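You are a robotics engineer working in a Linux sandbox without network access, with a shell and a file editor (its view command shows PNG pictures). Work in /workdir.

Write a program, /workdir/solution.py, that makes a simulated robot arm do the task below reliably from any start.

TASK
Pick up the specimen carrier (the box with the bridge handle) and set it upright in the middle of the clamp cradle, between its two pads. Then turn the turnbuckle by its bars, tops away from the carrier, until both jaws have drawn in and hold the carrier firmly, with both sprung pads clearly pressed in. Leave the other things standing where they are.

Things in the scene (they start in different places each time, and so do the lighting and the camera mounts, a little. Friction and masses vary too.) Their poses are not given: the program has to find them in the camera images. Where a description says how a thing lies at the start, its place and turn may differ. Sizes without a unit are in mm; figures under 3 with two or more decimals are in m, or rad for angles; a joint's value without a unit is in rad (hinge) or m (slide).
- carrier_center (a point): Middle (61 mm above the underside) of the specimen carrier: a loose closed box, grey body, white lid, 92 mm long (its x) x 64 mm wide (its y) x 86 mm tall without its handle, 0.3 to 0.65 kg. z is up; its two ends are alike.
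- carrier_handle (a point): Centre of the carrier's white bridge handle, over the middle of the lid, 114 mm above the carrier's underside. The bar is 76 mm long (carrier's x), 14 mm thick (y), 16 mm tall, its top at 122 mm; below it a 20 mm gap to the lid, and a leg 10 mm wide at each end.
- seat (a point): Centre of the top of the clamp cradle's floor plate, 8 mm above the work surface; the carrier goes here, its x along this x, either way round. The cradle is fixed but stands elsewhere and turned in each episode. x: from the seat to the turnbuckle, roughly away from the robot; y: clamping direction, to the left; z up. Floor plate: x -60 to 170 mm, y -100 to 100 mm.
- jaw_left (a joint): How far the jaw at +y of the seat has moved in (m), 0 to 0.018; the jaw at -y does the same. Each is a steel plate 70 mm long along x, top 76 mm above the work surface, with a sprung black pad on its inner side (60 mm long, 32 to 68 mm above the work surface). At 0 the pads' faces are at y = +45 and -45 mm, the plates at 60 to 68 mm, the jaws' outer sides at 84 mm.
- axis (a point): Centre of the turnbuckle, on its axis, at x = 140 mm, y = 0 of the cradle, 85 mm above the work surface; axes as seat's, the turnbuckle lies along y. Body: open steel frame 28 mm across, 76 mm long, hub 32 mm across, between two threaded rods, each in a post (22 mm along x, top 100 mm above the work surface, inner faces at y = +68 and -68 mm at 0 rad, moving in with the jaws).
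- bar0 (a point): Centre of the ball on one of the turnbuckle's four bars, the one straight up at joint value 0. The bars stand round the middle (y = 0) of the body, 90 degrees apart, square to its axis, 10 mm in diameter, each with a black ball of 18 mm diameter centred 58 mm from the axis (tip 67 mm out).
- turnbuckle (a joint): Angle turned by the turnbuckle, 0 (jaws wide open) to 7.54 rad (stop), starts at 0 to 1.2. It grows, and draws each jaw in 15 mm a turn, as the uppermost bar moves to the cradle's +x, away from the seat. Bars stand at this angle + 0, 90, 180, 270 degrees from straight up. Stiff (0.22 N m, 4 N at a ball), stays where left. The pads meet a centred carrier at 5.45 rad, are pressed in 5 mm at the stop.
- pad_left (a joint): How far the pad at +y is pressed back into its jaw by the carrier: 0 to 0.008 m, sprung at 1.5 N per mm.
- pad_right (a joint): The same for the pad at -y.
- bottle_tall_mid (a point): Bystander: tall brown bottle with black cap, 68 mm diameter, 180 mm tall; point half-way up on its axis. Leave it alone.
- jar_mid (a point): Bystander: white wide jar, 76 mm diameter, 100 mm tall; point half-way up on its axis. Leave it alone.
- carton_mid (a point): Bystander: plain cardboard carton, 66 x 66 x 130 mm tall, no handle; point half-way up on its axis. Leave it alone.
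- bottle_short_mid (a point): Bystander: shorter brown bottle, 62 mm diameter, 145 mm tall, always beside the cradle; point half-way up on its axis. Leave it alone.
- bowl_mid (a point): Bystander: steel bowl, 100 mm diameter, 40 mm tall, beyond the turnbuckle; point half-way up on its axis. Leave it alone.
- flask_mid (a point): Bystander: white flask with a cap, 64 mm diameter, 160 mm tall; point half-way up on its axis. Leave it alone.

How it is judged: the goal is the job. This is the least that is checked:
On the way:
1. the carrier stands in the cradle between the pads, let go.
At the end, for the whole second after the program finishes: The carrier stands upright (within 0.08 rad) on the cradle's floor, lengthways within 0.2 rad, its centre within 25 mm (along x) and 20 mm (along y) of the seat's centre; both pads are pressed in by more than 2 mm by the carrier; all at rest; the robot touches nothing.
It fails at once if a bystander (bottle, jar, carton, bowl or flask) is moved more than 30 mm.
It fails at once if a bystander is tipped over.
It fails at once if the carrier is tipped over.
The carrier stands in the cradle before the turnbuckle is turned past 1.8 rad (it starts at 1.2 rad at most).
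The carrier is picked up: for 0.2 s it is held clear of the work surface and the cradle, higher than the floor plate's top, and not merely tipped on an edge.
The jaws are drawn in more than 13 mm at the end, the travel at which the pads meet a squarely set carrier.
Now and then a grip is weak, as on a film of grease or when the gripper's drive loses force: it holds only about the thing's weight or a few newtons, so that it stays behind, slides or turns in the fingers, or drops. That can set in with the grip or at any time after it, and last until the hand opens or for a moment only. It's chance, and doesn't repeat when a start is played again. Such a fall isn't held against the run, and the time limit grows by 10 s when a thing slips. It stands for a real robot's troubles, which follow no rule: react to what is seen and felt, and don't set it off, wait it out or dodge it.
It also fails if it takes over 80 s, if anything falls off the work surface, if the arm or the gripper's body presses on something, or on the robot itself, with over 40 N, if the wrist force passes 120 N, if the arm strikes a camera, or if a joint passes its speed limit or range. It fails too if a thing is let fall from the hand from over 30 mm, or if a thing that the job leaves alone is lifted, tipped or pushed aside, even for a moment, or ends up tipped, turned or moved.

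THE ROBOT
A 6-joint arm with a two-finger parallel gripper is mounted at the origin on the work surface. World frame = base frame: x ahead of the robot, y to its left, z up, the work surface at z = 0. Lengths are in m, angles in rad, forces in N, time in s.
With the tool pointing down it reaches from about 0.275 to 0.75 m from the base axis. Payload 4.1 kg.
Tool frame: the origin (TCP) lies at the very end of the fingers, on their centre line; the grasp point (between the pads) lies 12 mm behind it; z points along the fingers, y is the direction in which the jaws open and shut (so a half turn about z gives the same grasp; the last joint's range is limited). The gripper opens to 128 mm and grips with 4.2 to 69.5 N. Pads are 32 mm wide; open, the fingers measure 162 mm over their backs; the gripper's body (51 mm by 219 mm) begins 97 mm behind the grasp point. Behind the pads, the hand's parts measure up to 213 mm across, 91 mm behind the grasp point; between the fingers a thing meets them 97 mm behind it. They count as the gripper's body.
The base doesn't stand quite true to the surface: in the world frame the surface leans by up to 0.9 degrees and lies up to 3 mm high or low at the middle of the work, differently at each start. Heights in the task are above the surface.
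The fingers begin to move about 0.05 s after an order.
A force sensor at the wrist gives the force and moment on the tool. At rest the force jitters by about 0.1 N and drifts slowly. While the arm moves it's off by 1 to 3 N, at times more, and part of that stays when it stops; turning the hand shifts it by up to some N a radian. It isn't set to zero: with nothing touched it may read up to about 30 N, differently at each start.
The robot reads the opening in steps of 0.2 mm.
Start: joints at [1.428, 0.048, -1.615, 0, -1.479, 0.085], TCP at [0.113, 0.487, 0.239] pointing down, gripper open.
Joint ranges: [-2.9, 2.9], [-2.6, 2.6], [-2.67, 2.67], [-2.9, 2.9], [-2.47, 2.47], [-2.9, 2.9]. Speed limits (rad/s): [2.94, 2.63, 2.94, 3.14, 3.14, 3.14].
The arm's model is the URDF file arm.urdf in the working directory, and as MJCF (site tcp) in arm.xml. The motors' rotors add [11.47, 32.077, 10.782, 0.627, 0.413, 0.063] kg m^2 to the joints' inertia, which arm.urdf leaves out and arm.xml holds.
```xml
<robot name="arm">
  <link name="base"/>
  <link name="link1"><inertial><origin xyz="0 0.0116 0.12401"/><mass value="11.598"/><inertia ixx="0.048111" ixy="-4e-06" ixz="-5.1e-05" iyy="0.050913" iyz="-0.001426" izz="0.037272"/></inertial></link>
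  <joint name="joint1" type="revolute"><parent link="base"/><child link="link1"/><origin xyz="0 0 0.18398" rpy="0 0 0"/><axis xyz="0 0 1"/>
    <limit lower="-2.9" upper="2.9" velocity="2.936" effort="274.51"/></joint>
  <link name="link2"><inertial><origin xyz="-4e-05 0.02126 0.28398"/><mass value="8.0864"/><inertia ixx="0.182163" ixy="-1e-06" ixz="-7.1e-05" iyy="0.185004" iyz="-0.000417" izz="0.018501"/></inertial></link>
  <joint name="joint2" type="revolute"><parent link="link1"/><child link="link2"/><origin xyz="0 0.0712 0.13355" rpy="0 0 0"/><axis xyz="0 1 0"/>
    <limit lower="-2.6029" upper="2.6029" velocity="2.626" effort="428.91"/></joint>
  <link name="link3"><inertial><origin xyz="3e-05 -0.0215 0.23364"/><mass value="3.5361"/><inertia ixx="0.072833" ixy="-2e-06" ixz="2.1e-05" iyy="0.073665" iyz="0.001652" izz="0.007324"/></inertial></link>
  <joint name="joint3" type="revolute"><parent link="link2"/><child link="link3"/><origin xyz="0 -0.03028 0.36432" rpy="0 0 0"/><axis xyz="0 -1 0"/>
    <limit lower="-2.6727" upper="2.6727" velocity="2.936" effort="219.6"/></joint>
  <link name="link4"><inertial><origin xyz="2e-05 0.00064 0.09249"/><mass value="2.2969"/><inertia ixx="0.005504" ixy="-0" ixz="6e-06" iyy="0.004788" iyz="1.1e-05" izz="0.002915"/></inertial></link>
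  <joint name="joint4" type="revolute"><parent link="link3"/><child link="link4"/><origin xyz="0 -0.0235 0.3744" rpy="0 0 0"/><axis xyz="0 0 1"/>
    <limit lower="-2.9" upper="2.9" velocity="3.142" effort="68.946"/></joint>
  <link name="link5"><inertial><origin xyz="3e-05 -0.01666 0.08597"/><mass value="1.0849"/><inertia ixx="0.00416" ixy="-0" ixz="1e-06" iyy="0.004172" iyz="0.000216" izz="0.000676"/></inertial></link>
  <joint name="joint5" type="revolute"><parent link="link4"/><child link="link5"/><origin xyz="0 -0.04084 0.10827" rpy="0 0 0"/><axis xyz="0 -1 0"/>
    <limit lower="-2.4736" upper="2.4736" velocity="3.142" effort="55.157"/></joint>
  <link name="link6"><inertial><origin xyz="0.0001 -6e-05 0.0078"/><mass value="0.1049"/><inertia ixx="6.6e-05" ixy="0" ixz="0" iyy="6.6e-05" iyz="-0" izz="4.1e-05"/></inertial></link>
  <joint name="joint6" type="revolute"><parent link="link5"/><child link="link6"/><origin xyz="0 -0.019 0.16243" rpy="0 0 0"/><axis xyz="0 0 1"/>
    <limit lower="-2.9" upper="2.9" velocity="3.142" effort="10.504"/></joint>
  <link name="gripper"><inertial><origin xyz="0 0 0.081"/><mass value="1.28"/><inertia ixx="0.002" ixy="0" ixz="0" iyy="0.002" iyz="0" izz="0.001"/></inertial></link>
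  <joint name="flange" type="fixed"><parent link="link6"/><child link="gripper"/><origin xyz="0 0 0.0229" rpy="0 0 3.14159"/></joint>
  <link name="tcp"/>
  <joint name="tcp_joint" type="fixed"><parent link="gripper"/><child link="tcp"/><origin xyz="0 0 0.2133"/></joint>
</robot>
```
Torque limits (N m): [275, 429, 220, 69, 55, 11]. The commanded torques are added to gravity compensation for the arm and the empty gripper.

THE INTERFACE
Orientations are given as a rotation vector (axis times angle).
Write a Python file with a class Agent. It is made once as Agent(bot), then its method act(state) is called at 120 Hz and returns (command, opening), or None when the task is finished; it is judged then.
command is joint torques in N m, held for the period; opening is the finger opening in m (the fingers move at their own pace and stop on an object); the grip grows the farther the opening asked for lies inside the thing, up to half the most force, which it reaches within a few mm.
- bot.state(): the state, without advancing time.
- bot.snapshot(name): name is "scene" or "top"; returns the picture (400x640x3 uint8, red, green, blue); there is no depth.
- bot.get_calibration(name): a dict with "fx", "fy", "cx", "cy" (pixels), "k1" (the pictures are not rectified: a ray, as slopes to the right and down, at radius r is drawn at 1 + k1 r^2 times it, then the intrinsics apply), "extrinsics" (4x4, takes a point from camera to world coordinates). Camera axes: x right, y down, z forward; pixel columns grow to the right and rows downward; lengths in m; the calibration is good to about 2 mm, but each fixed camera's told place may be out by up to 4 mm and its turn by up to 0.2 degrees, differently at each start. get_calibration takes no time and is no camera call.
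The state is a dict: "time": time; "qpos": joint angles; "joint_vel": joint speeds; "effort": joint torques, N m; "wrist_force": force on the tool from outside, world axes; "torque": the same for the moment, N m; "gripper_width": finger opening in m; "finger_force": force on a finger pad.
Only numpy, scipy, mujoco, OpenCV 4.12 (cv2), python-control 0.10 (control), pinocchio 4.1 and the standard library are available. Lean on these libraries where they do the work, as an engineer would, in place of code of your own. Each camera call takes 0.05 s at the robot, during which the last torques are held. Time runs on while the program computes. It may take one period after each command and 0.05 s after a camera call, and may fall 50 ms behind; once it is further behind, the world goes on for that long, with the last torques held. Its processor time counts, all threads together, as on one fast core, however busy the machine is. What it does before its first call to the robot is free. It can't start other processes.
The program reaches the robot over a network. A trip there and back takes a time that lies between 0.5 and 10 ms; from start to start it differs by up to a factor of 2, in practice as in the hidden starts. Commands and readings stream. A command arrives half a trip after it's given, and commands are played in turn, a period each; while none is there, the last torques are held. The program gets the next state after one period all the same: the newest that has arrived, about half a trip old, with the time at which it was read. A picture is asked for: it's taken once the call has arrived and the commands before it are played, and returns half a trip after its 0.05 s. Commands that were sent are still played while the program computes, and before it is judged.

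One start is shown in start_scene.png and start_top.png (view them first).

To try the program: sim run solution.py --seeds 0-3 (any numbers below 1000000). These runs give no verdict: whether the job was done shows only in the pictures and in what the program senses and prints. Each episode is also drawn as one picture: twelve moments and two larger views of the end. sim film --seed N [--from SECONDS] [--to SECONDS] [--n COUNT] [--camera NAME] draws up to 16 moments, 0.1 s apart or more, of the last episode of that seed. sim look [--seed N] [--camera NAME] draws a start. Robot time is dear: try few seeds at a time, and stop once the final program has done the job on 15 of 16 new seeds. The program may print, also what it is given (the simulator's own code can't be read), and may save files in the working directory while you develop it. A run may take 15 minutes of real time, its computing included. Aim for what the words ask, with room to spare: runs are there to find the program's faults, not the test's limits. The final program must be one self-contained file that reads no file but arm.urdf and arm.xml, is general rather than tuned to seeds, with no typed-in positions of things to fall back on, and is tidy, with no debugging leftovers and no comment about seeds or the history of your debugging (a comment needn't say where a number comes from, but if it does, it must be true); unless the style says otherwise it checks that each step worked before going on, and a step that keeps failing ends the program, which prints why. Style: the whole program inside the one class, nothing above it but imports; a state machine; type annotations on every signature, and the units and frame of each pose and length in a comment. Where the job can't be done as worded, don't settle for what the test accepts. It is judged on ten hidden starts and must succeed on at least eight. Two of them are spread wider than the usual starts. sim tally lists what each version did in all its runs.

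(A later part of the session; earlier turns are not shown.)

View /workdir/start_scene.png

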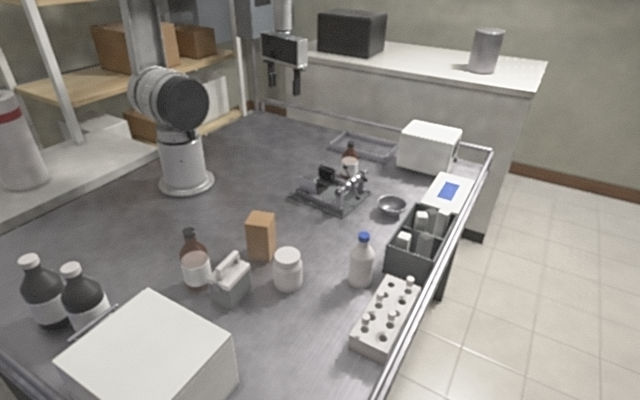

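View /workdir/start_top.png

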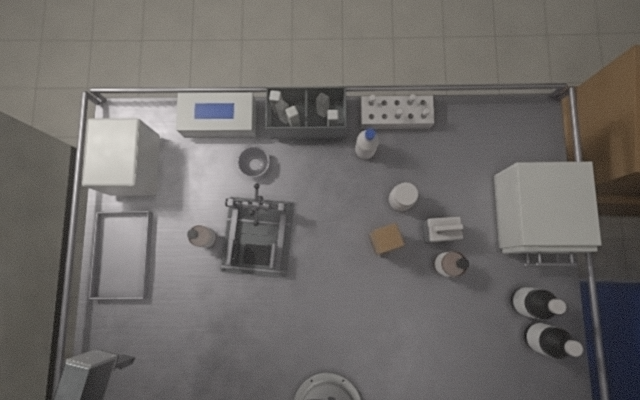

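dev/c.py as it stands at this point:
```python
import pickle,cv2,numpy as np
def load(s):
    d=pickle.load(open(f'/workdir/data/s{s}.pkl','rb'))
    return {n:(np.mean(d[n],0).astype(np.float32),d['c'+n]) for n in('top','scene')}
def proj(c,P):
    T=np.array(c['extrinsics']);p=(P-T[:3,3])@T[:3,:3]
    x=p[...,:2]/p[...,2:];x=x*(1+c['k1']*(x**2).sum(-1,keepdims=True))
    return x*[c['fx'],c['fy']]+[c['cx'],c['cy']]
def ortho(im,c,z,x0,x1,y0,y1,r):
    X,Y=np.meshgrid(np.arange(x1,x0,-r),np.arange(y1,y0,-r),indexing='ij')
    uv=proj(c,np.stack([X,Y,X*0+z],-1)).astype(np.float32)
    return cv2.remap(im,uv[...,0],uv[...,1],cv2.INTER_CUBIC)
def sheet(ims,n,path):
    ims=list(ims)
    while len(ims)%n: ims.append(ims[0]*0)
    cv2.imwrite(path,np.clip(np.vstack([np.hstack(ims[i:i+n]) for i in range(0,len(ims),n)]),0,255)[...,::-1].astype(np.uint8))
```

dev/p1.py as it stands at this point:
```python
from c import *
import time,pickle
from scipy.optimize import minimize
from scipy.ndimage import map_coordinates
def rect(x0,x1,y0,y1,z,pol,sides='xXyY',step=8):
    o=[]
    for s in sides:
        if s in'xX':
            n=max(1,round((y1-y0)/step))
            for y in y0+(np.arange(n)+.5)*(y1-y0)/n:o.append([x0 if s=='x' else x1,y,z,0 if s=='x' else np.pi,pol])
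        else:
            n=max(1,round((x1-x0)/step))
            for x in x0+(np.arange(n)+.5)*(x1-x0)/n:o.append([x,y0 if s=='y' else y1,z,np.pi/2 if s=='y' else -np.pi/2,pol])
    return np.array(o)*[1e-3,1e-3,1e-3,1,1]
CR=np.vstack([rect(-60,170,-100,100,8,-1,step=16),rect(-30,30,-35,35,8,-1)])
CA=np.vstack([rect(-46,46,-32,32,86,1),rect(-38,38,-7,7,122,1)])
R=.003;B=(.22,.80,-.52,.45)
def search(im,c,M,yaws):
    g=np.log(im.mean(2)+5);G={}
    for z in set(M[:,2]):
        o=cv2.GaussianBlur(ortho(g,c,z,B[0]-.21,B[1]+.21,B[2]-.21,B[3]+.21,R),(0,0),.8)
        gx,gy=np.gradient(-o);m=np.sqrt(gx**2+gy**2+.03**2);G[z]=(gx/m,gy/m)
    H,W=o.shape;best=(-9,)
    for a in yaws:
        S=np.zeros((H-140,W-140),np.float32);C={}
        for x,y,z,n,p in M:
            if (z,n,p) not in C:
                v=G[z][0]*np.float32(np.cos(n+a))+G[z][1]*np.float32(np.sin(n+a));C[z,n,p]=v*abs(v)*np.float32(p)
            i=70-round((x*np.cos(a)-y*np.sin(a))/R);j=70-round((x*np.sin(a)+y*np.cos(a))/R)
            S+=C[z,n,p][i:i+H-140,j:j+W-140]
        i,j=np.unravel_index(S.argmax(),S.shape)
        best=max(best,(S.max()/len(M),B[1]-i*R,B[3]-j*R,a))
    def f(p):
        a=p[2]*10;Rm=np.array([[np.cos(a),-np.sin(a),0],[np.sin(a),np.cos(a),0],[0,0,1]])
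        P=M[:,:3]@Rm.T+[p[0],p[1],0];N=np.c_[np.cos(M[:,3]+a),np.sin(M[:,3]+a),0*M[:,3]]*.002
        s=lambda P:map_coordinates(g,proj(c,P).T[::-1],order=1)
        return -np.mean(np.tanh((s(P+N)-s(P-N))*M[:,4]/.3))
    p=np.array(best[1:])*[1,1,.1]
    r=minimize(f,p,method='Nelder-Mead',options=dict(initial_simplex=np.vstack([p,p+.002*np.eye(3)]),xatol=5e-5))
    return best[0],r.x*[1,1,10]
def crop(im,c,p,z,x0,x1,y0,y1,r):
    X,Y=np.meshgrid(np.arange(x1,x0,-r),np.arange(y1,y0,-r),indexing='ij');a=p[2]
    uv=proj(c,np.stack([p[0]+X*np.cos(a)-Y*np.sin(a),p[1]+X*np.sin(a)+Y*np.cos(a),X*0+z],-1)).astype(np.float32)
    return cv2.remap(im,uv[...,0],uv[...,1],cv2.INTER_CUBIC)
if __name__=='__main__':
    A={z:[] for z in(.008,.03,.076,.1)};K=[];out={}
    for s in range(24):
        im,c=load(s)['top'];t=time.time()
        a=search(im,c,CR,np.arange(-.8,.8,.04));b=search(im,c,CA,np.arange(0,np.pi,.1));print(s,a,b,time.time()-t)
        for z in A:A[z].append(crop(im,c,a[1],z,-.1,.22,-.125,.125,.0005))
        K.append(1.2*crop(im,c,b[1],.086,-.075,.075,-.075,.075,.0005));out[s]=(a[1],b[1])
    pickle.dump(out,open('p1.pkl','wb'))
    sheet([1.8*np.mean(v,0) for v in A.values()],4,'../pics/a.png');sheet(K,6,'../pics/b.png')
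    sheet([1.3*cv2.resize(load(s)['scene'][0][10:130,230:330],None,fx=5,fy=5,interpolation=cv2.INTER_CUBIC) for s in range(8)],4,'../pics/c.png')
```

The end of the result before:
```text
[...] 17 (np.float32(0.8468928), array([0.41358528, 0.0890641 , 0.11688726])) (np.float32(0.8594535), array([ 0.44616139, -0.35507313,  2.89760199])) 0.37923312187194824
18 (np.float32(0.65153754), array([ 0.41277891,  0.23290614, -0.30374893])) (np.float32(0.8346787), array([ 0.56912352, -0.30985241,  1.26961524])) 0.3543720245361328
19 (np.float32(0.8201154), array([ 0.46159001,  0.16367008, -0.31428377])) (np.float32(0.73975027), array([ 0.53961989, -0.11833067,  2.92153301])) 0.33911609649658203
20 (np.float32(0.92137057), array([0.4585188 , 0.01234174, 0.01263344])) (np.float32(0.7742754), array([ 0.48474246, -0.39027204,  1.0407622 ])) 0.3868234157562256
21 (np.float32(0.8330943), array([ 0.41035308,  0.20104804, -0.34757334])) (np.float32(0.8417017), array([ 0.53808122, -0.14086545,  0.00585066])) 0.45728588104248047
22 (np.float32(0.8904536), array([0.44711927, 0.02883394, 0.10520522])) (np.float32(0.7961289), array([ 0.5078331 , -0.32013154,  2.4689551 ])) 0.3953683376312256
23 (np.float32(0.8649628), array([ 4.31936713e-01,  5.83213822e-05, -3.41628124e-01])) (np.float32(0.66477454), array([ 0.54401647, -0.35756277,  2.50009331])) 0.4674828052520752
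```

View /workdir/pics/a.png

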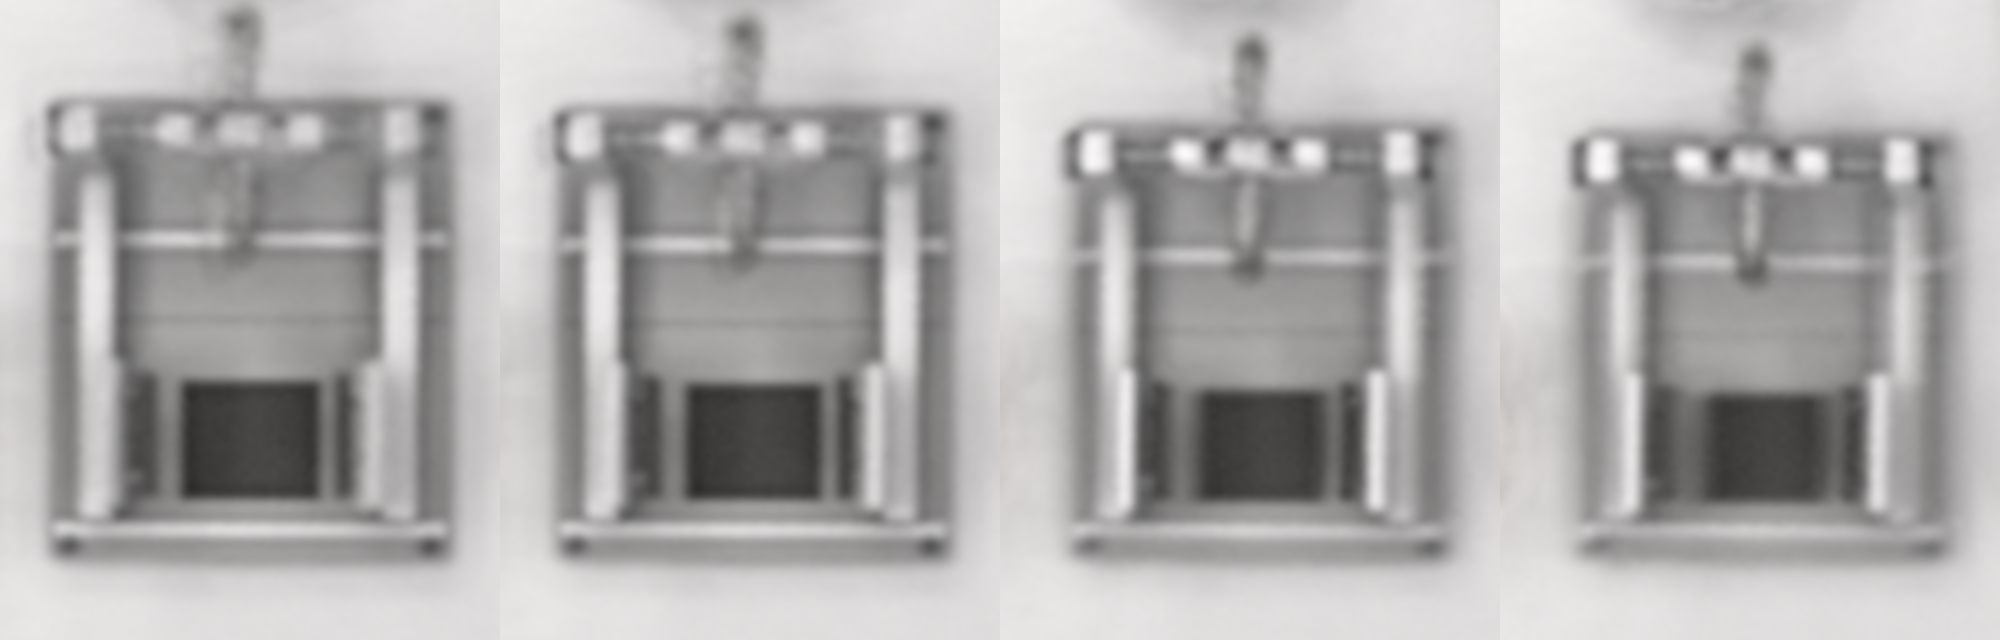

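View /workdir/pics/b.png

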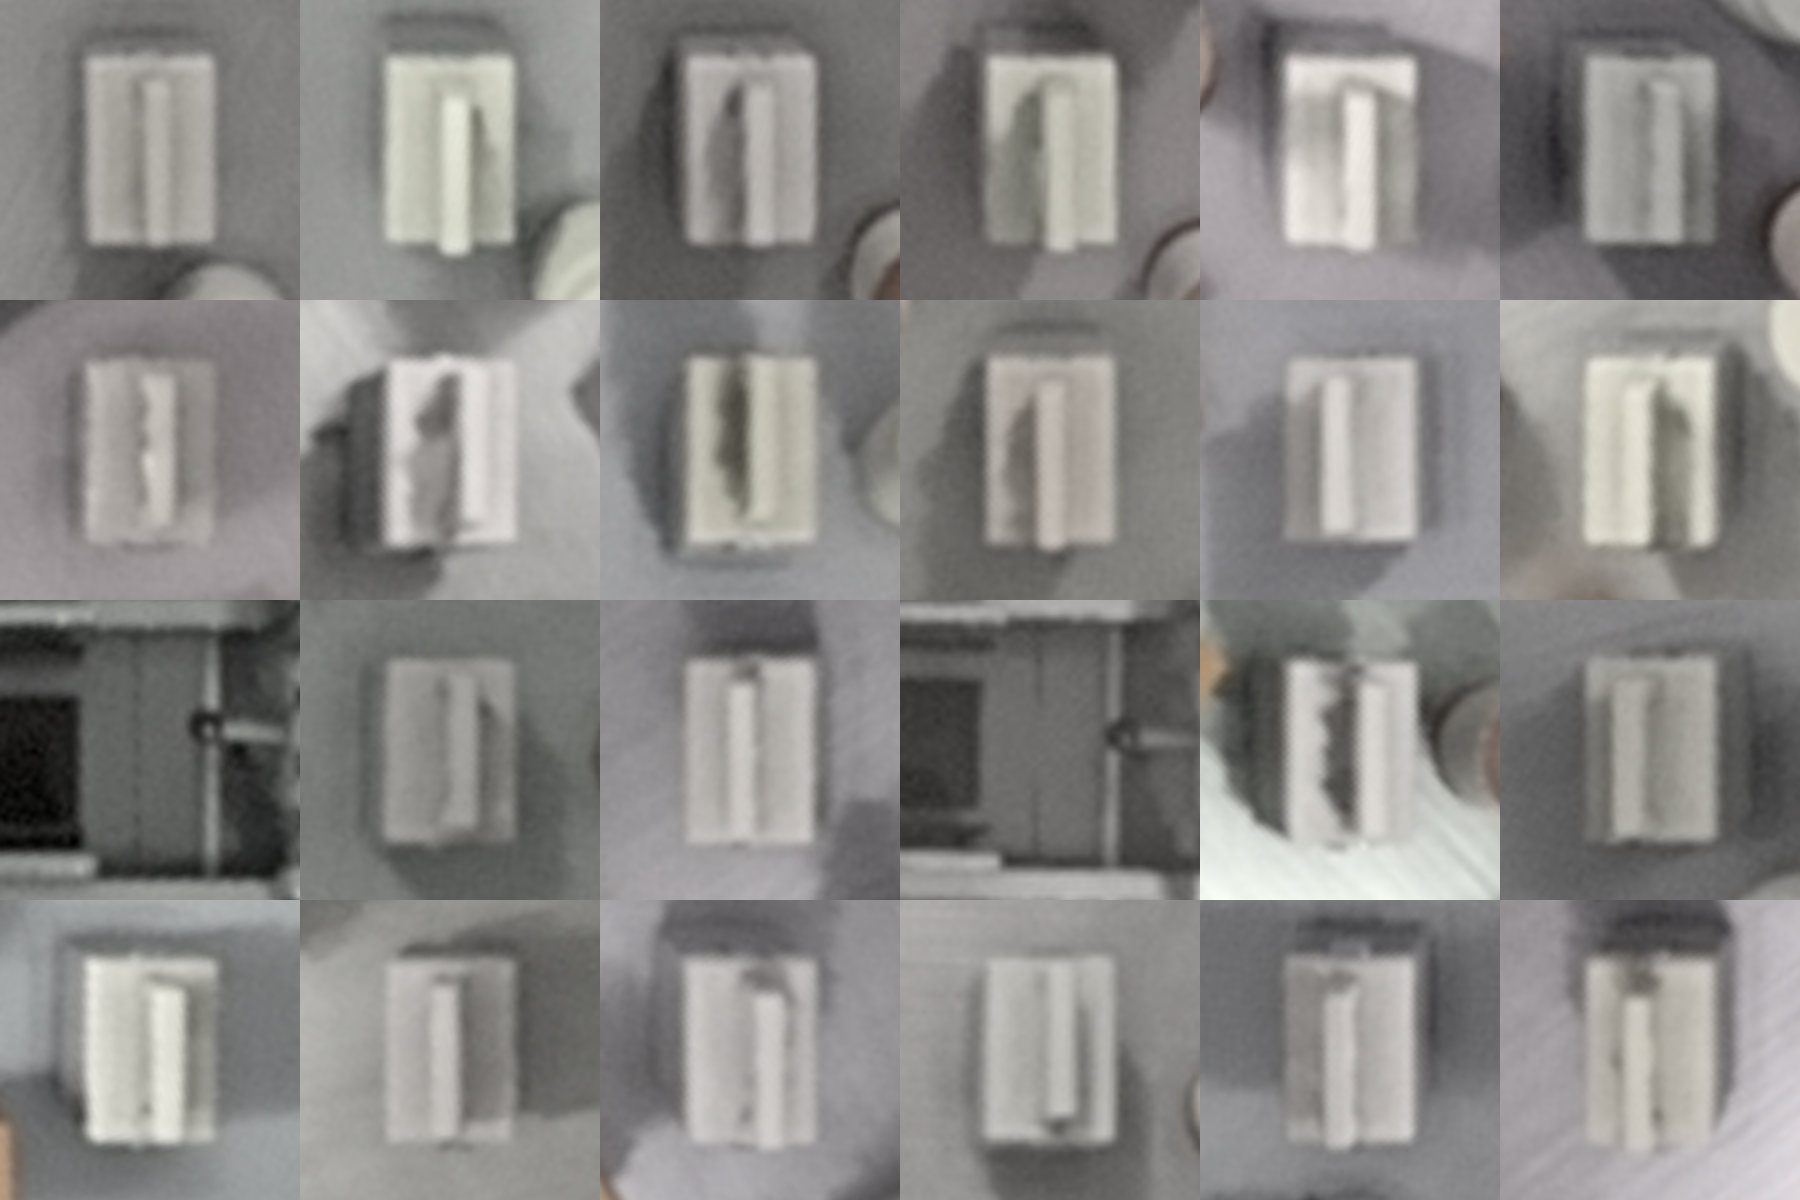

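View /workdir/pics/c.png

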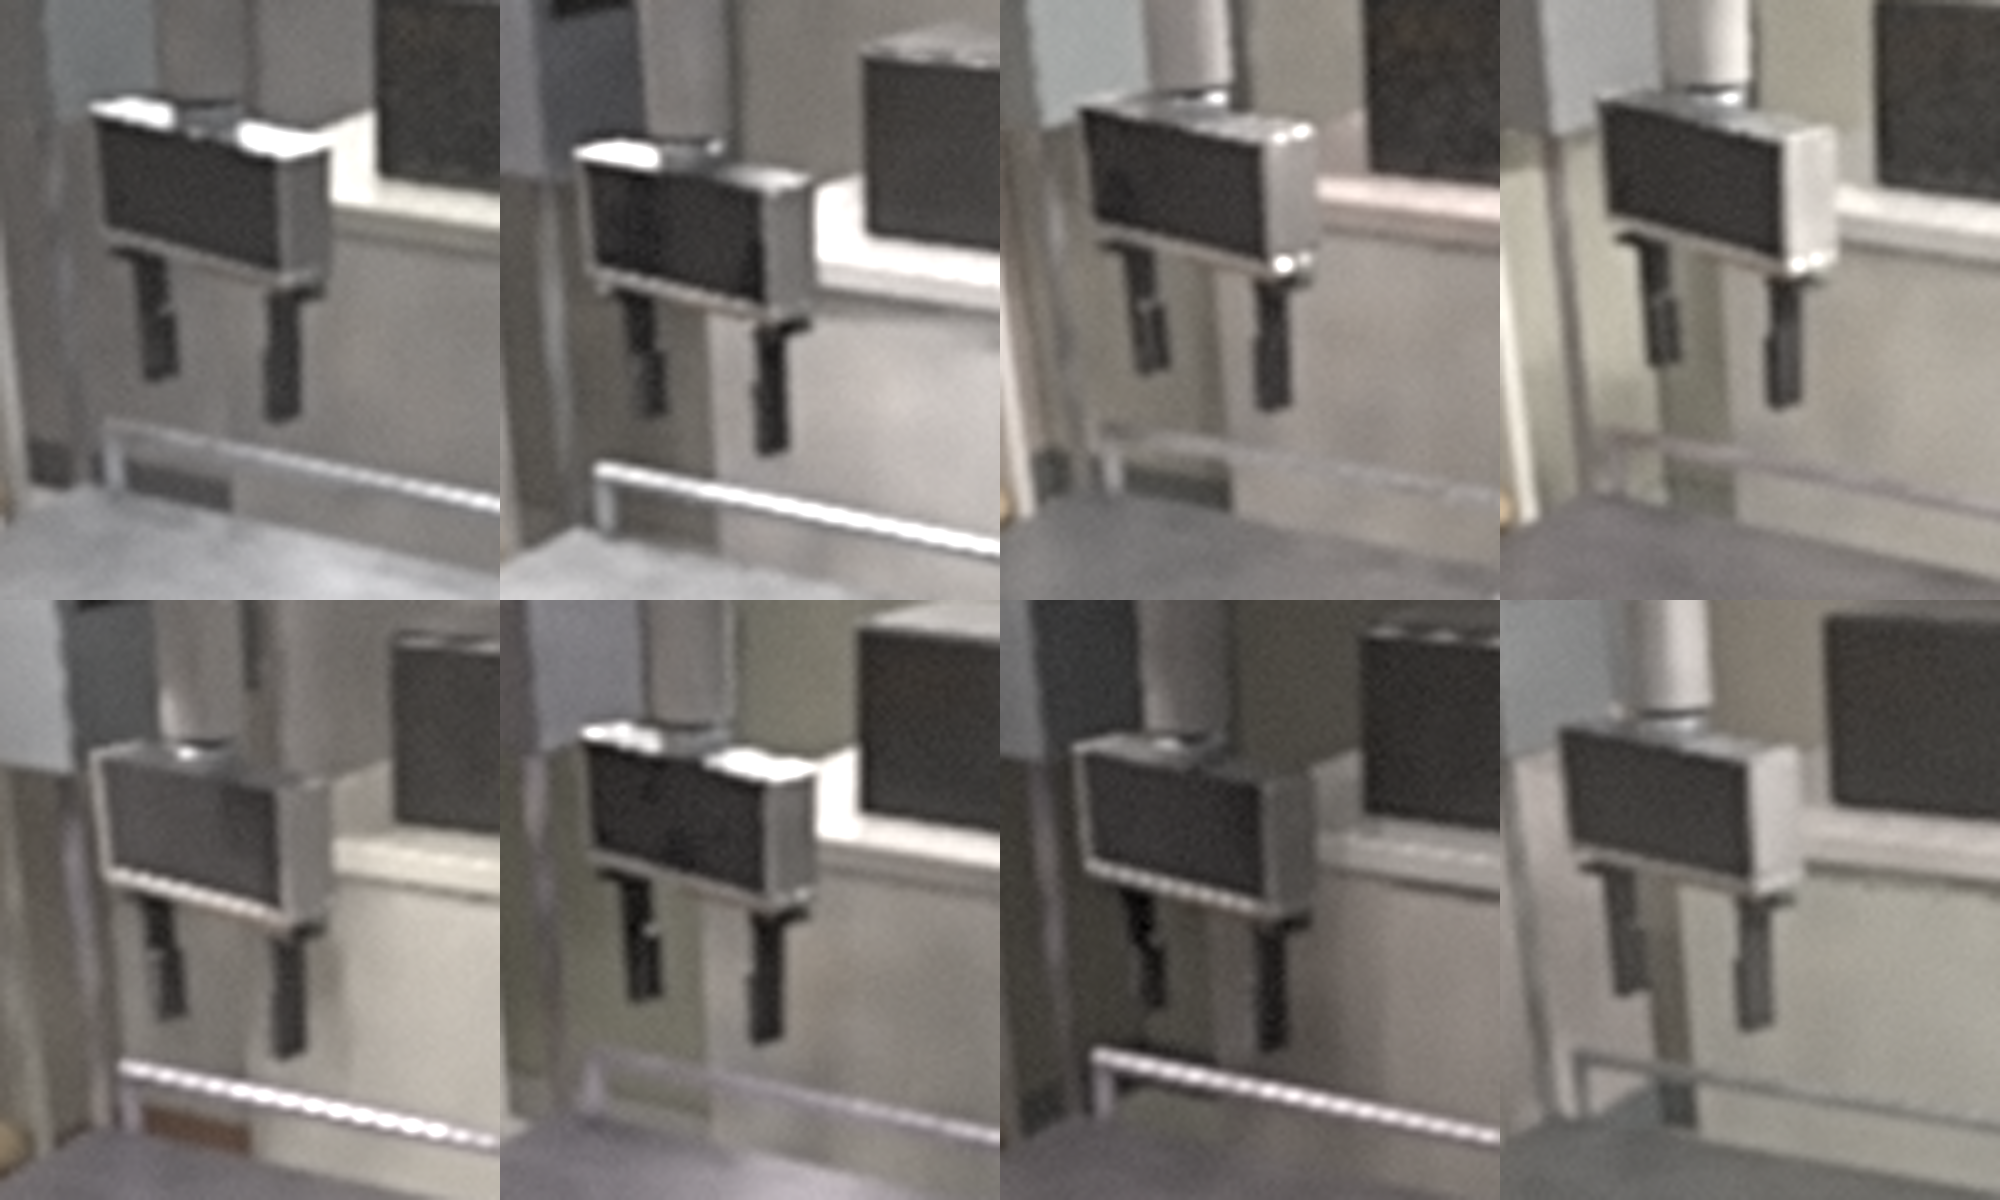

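```bash
cd /workdir/dev; python -c "
from c import *
ims=[]
for s in (12,15,7,9):
    im,c=load(s)['scene']
    ims.append(1.1*cv2.resize(im[135:325,160:390],None,fx=4,fy=4,interpolation=cv2.INTER_CUBIC))
sheet(ims,2,'../pics/b.png')
ims=[]
for s in (12,15,16,21):
    im,c=load(s)['top']
    ims.append(1.1*cv2.resize(im[110:300,300:530],None,fx=4,fy=4,interpolation=cv2.INTER_CUBIC))
sheet(ims,2,'../pics/a.png')"
cat > sysid.py <<'E'
import numpy as np, mujoco, pickle
class Agent:
    def __init__(s,bot):
        s.m=mujoco.MjModel.from_xml_path('arm.xml');s.m.opt.gravity[:]=0;s.d=mujoco.MjData(s.m);s.L=[];s.q0=None;s.k=0
    def act(s,st):
        if s.q0 is None:s.q0=st['qpos'].copy()
        t=s.k/120;s.k+=1
        A=np.array([-.5,-.1,.15,.2,.25,.5])
        w=2*np.pi/3
        if t>3:A=A*.06
        if t>6:A=A*0
        q=s.q0+A*(1-np.cos(w*t));v=A*w*np.sin(w*t);a=A*w*w*np.cos(w*t)
        s.d.qpos=st['qpos'];s.d.qvel=st['joint_vel'];s.d.qacc=a+400*(q-st['qpos'])+32*(v-st['joint_vel'])
        s.m.opt.disableflags=1;mujoco.mj_inverse(s.m,s.d);u=s.d.qfrc_inverse.copy()
        if t>6.5:u*=0
        s.L.append(dict(st,q=q,v=v,a=a,u=u))
        if t>8:pickle.dump(s.L,open('/workdir/data/id.pkl','wb'));return None
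        return u,(0 if 1<t<4 else .04 if t>4 else .128)
E
cd ..; sim run dev/sysid.py --seeds 0; cat > dev/pid.py <<'E'
import pickle,numpy as np,matplotlib.pyplot as P,mujoco
L=pickle.load(open('data/id.pkl','rb'));D={k:np.array([l[k] for l in L]) for k in L[0]}
m=mujoco.MjModel.from_xml_path('arm.xml');m.opt.gravity[:]=0;d=mujoco.MjData(m);r=[]
for l in L:
    d.qpos=l['q'];d.qvel=l['v'];d.qacc=l['a'];mujoco.mj_inverse(m,d);r.append(l['u']-d.qfrc_inverse)
r=np.array(r);t=D['time'];f,a=P.subplots(4,6,figsize=(20,12))
for j in range(6):
    a[0,j].plot(t,(D['q']-D['qpos'])[:,j]);a[1,j].plot(D['joint_vel'][:,j],r[:,j],'.');a[2,j].plot(t,(D['v']-D['joint_vel'])[:,j])
a[3,0].plot(np.diff(t));a[3,1].plot(t,D['wrist_force']-D['wrist_force'][0]);a[3,2].plot(t,D['gripper_width']);a[3,3].plot(t,D['finger_force']);a[3,4].plot(t,D['torque'])
P.tight_layout();P.savefig('pics/c.png')
E
python dev/pid.py
```

View /workdir/pics/a.png

View /workdir/pics/b.png

View /workdir/pics/c.png

```text
seed 0: ran (9.31 s)
  peaks (forces smoothed over 0.04 s; joint_speed as a share of its limit): {'wrist_N': 2.18, 'joint_speed': 0.36}
seed 0 drawn, picture: /workdir/pics/film_25_0.png
1 run
```

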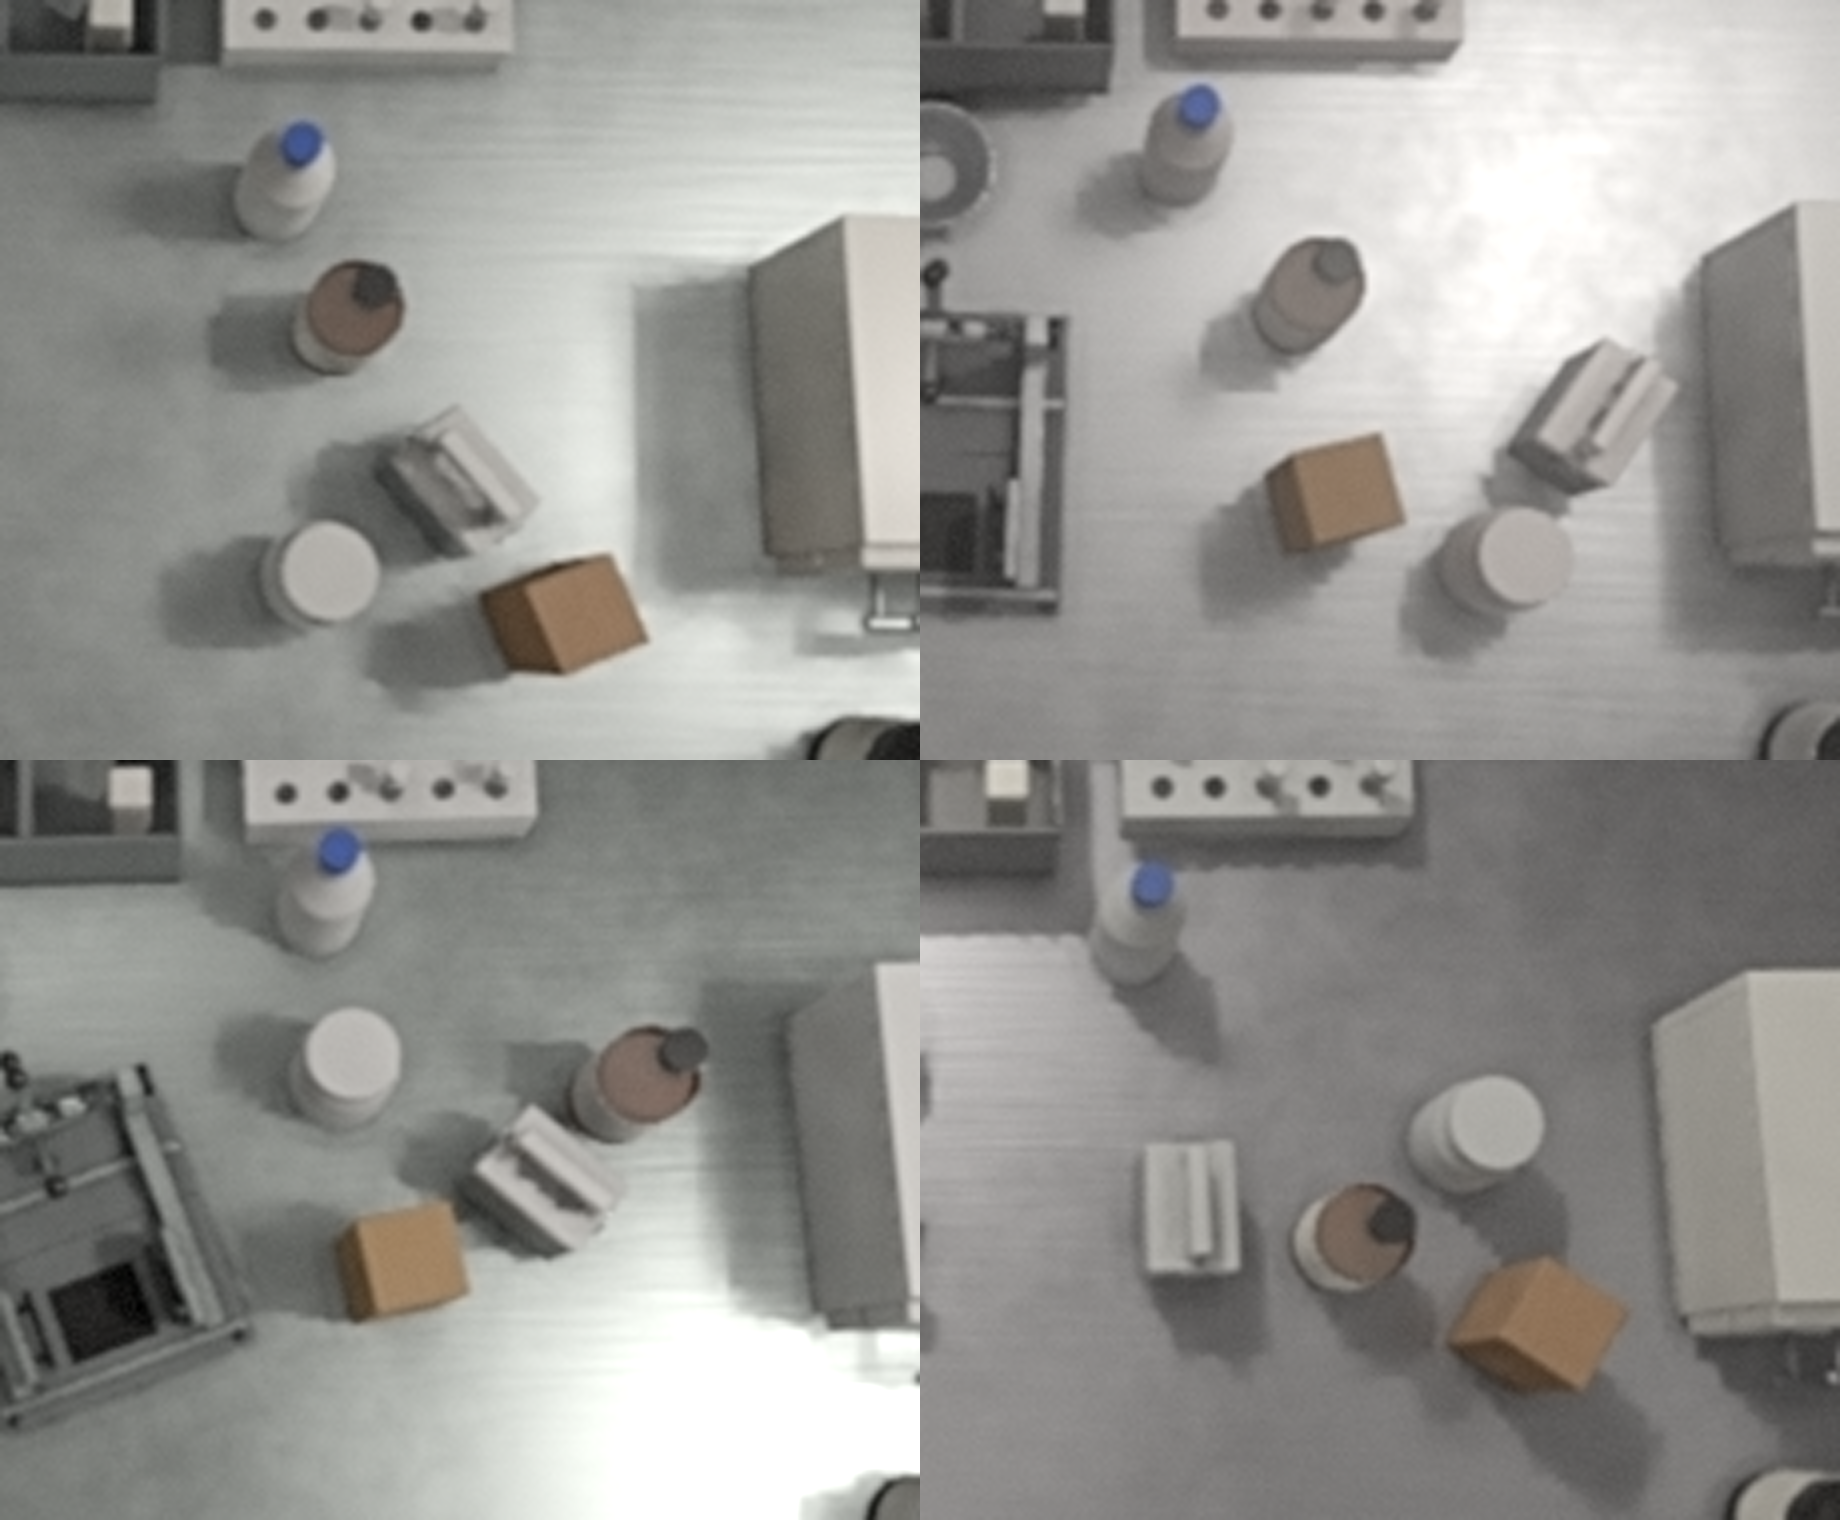

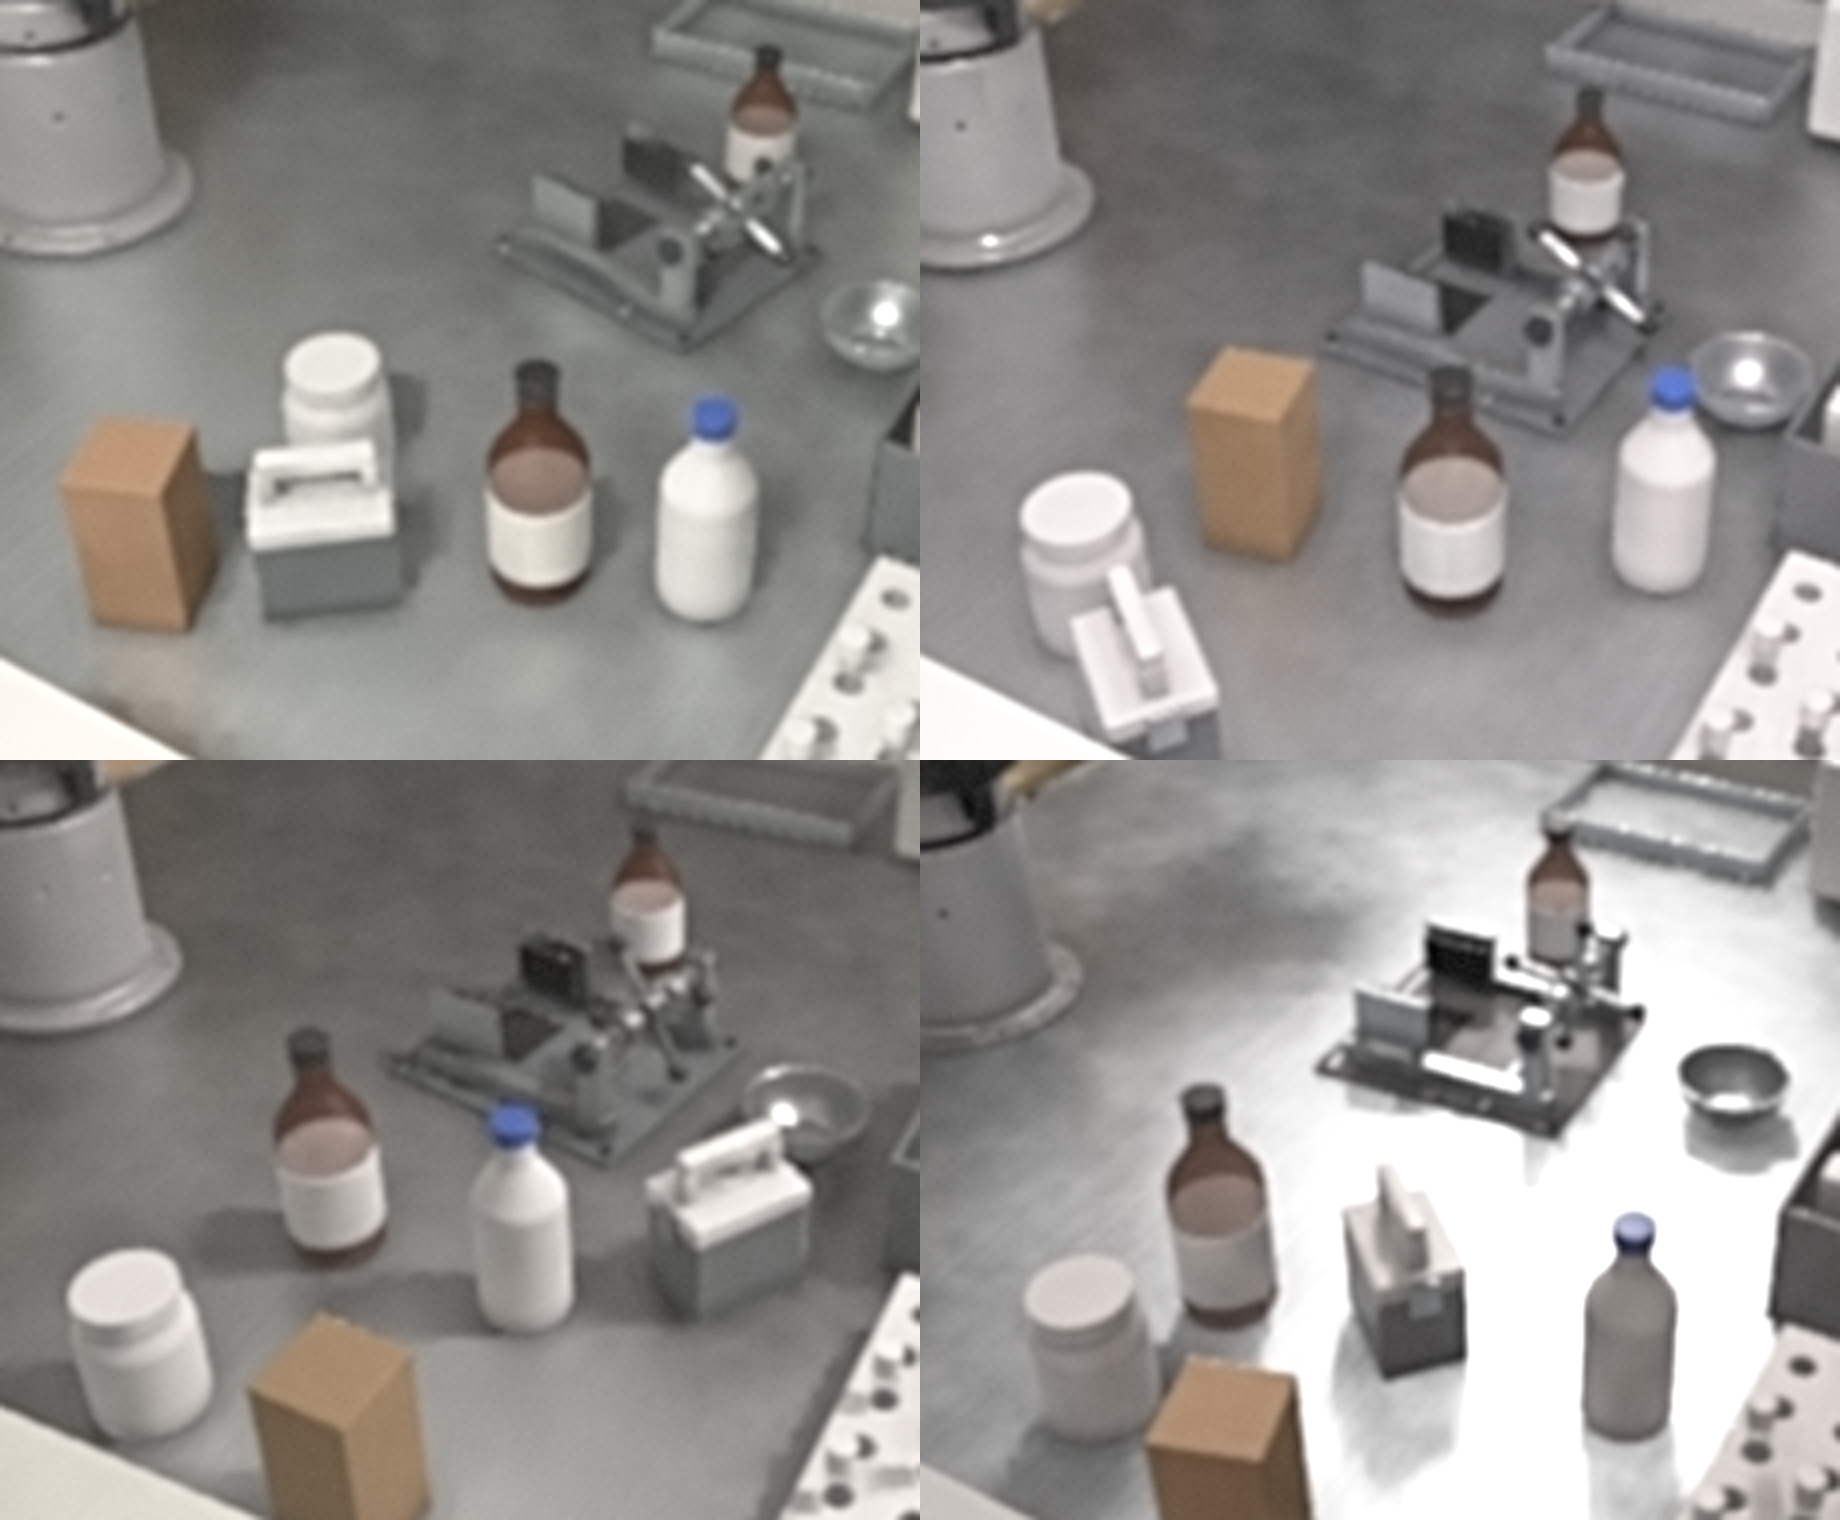

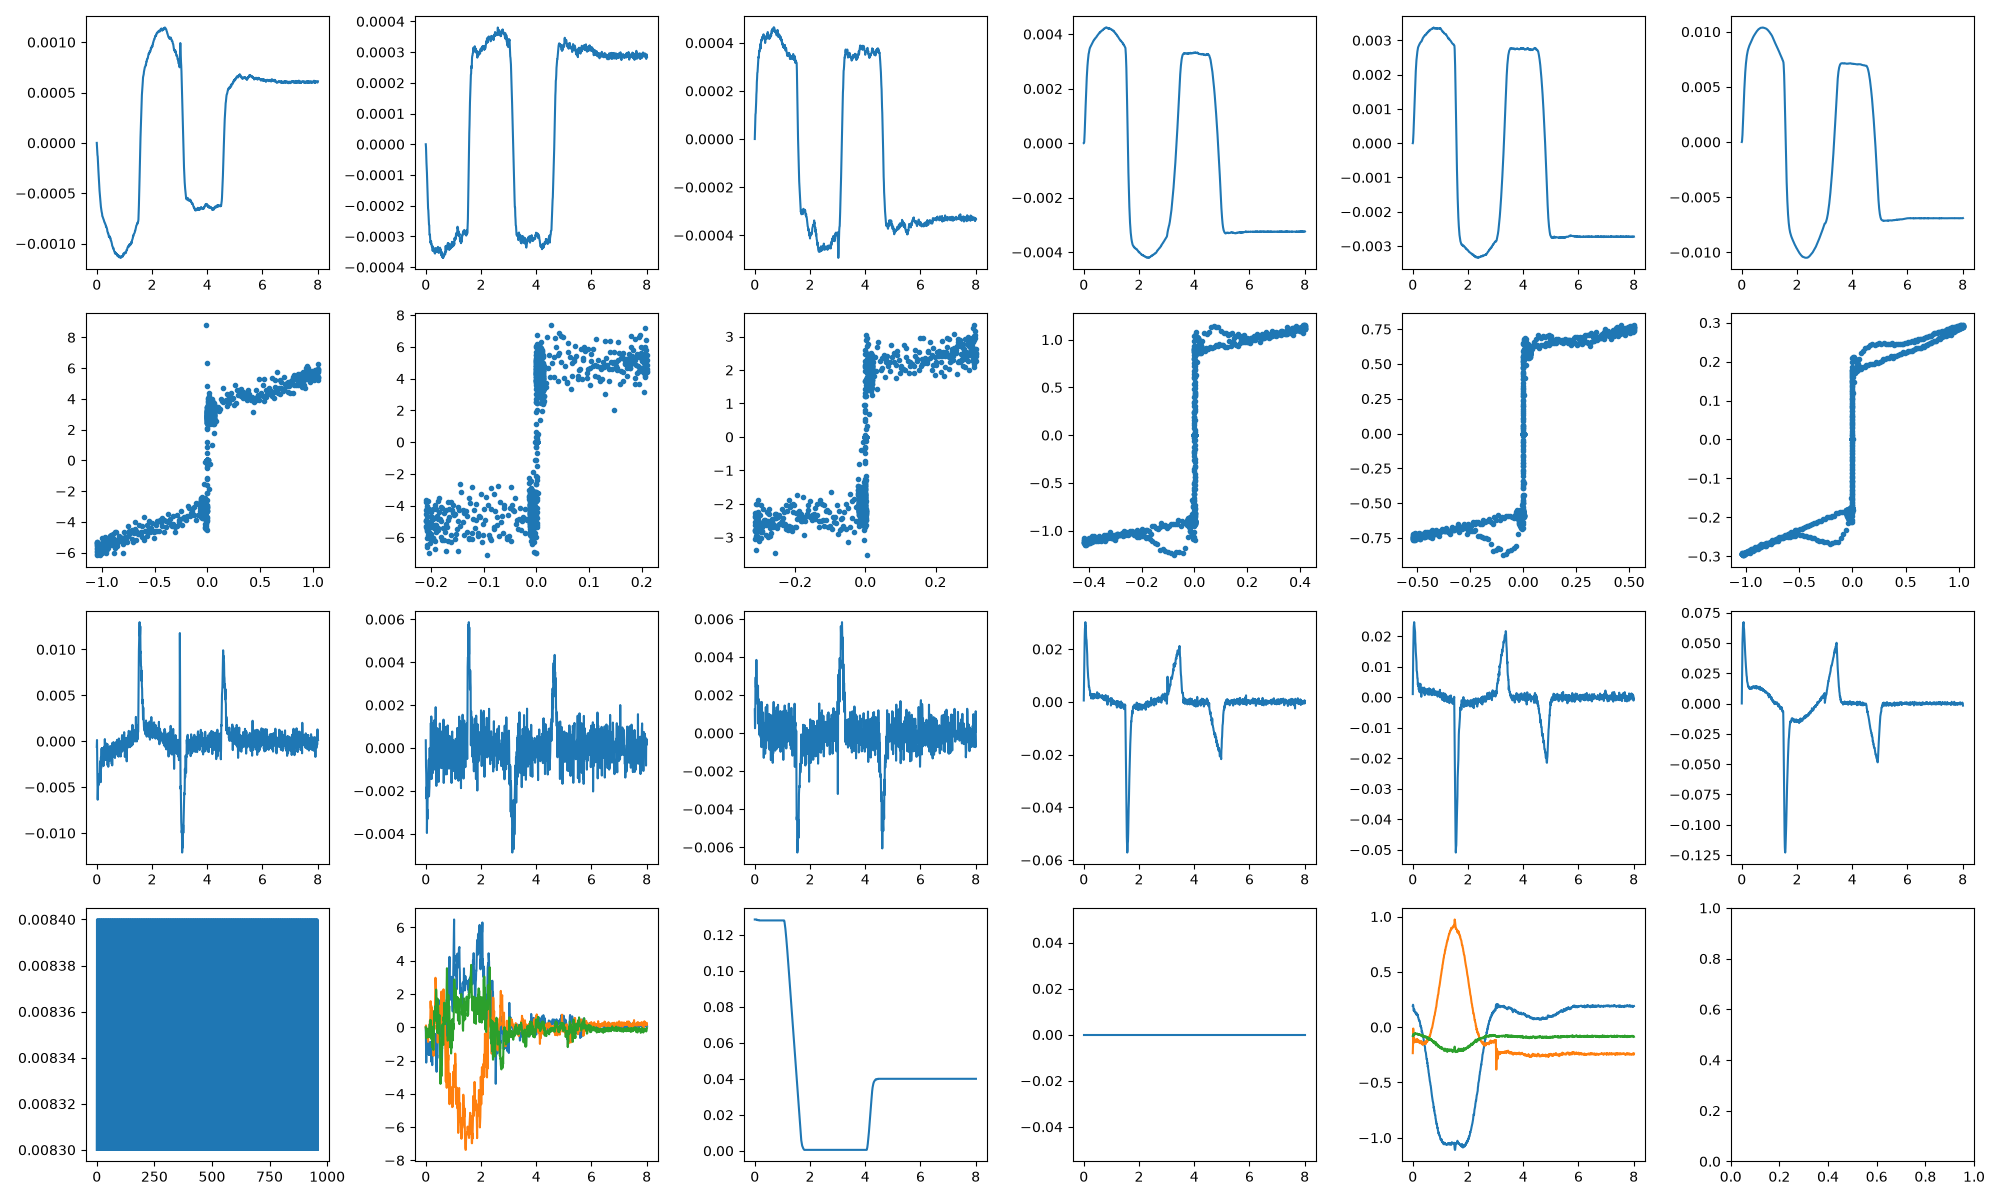

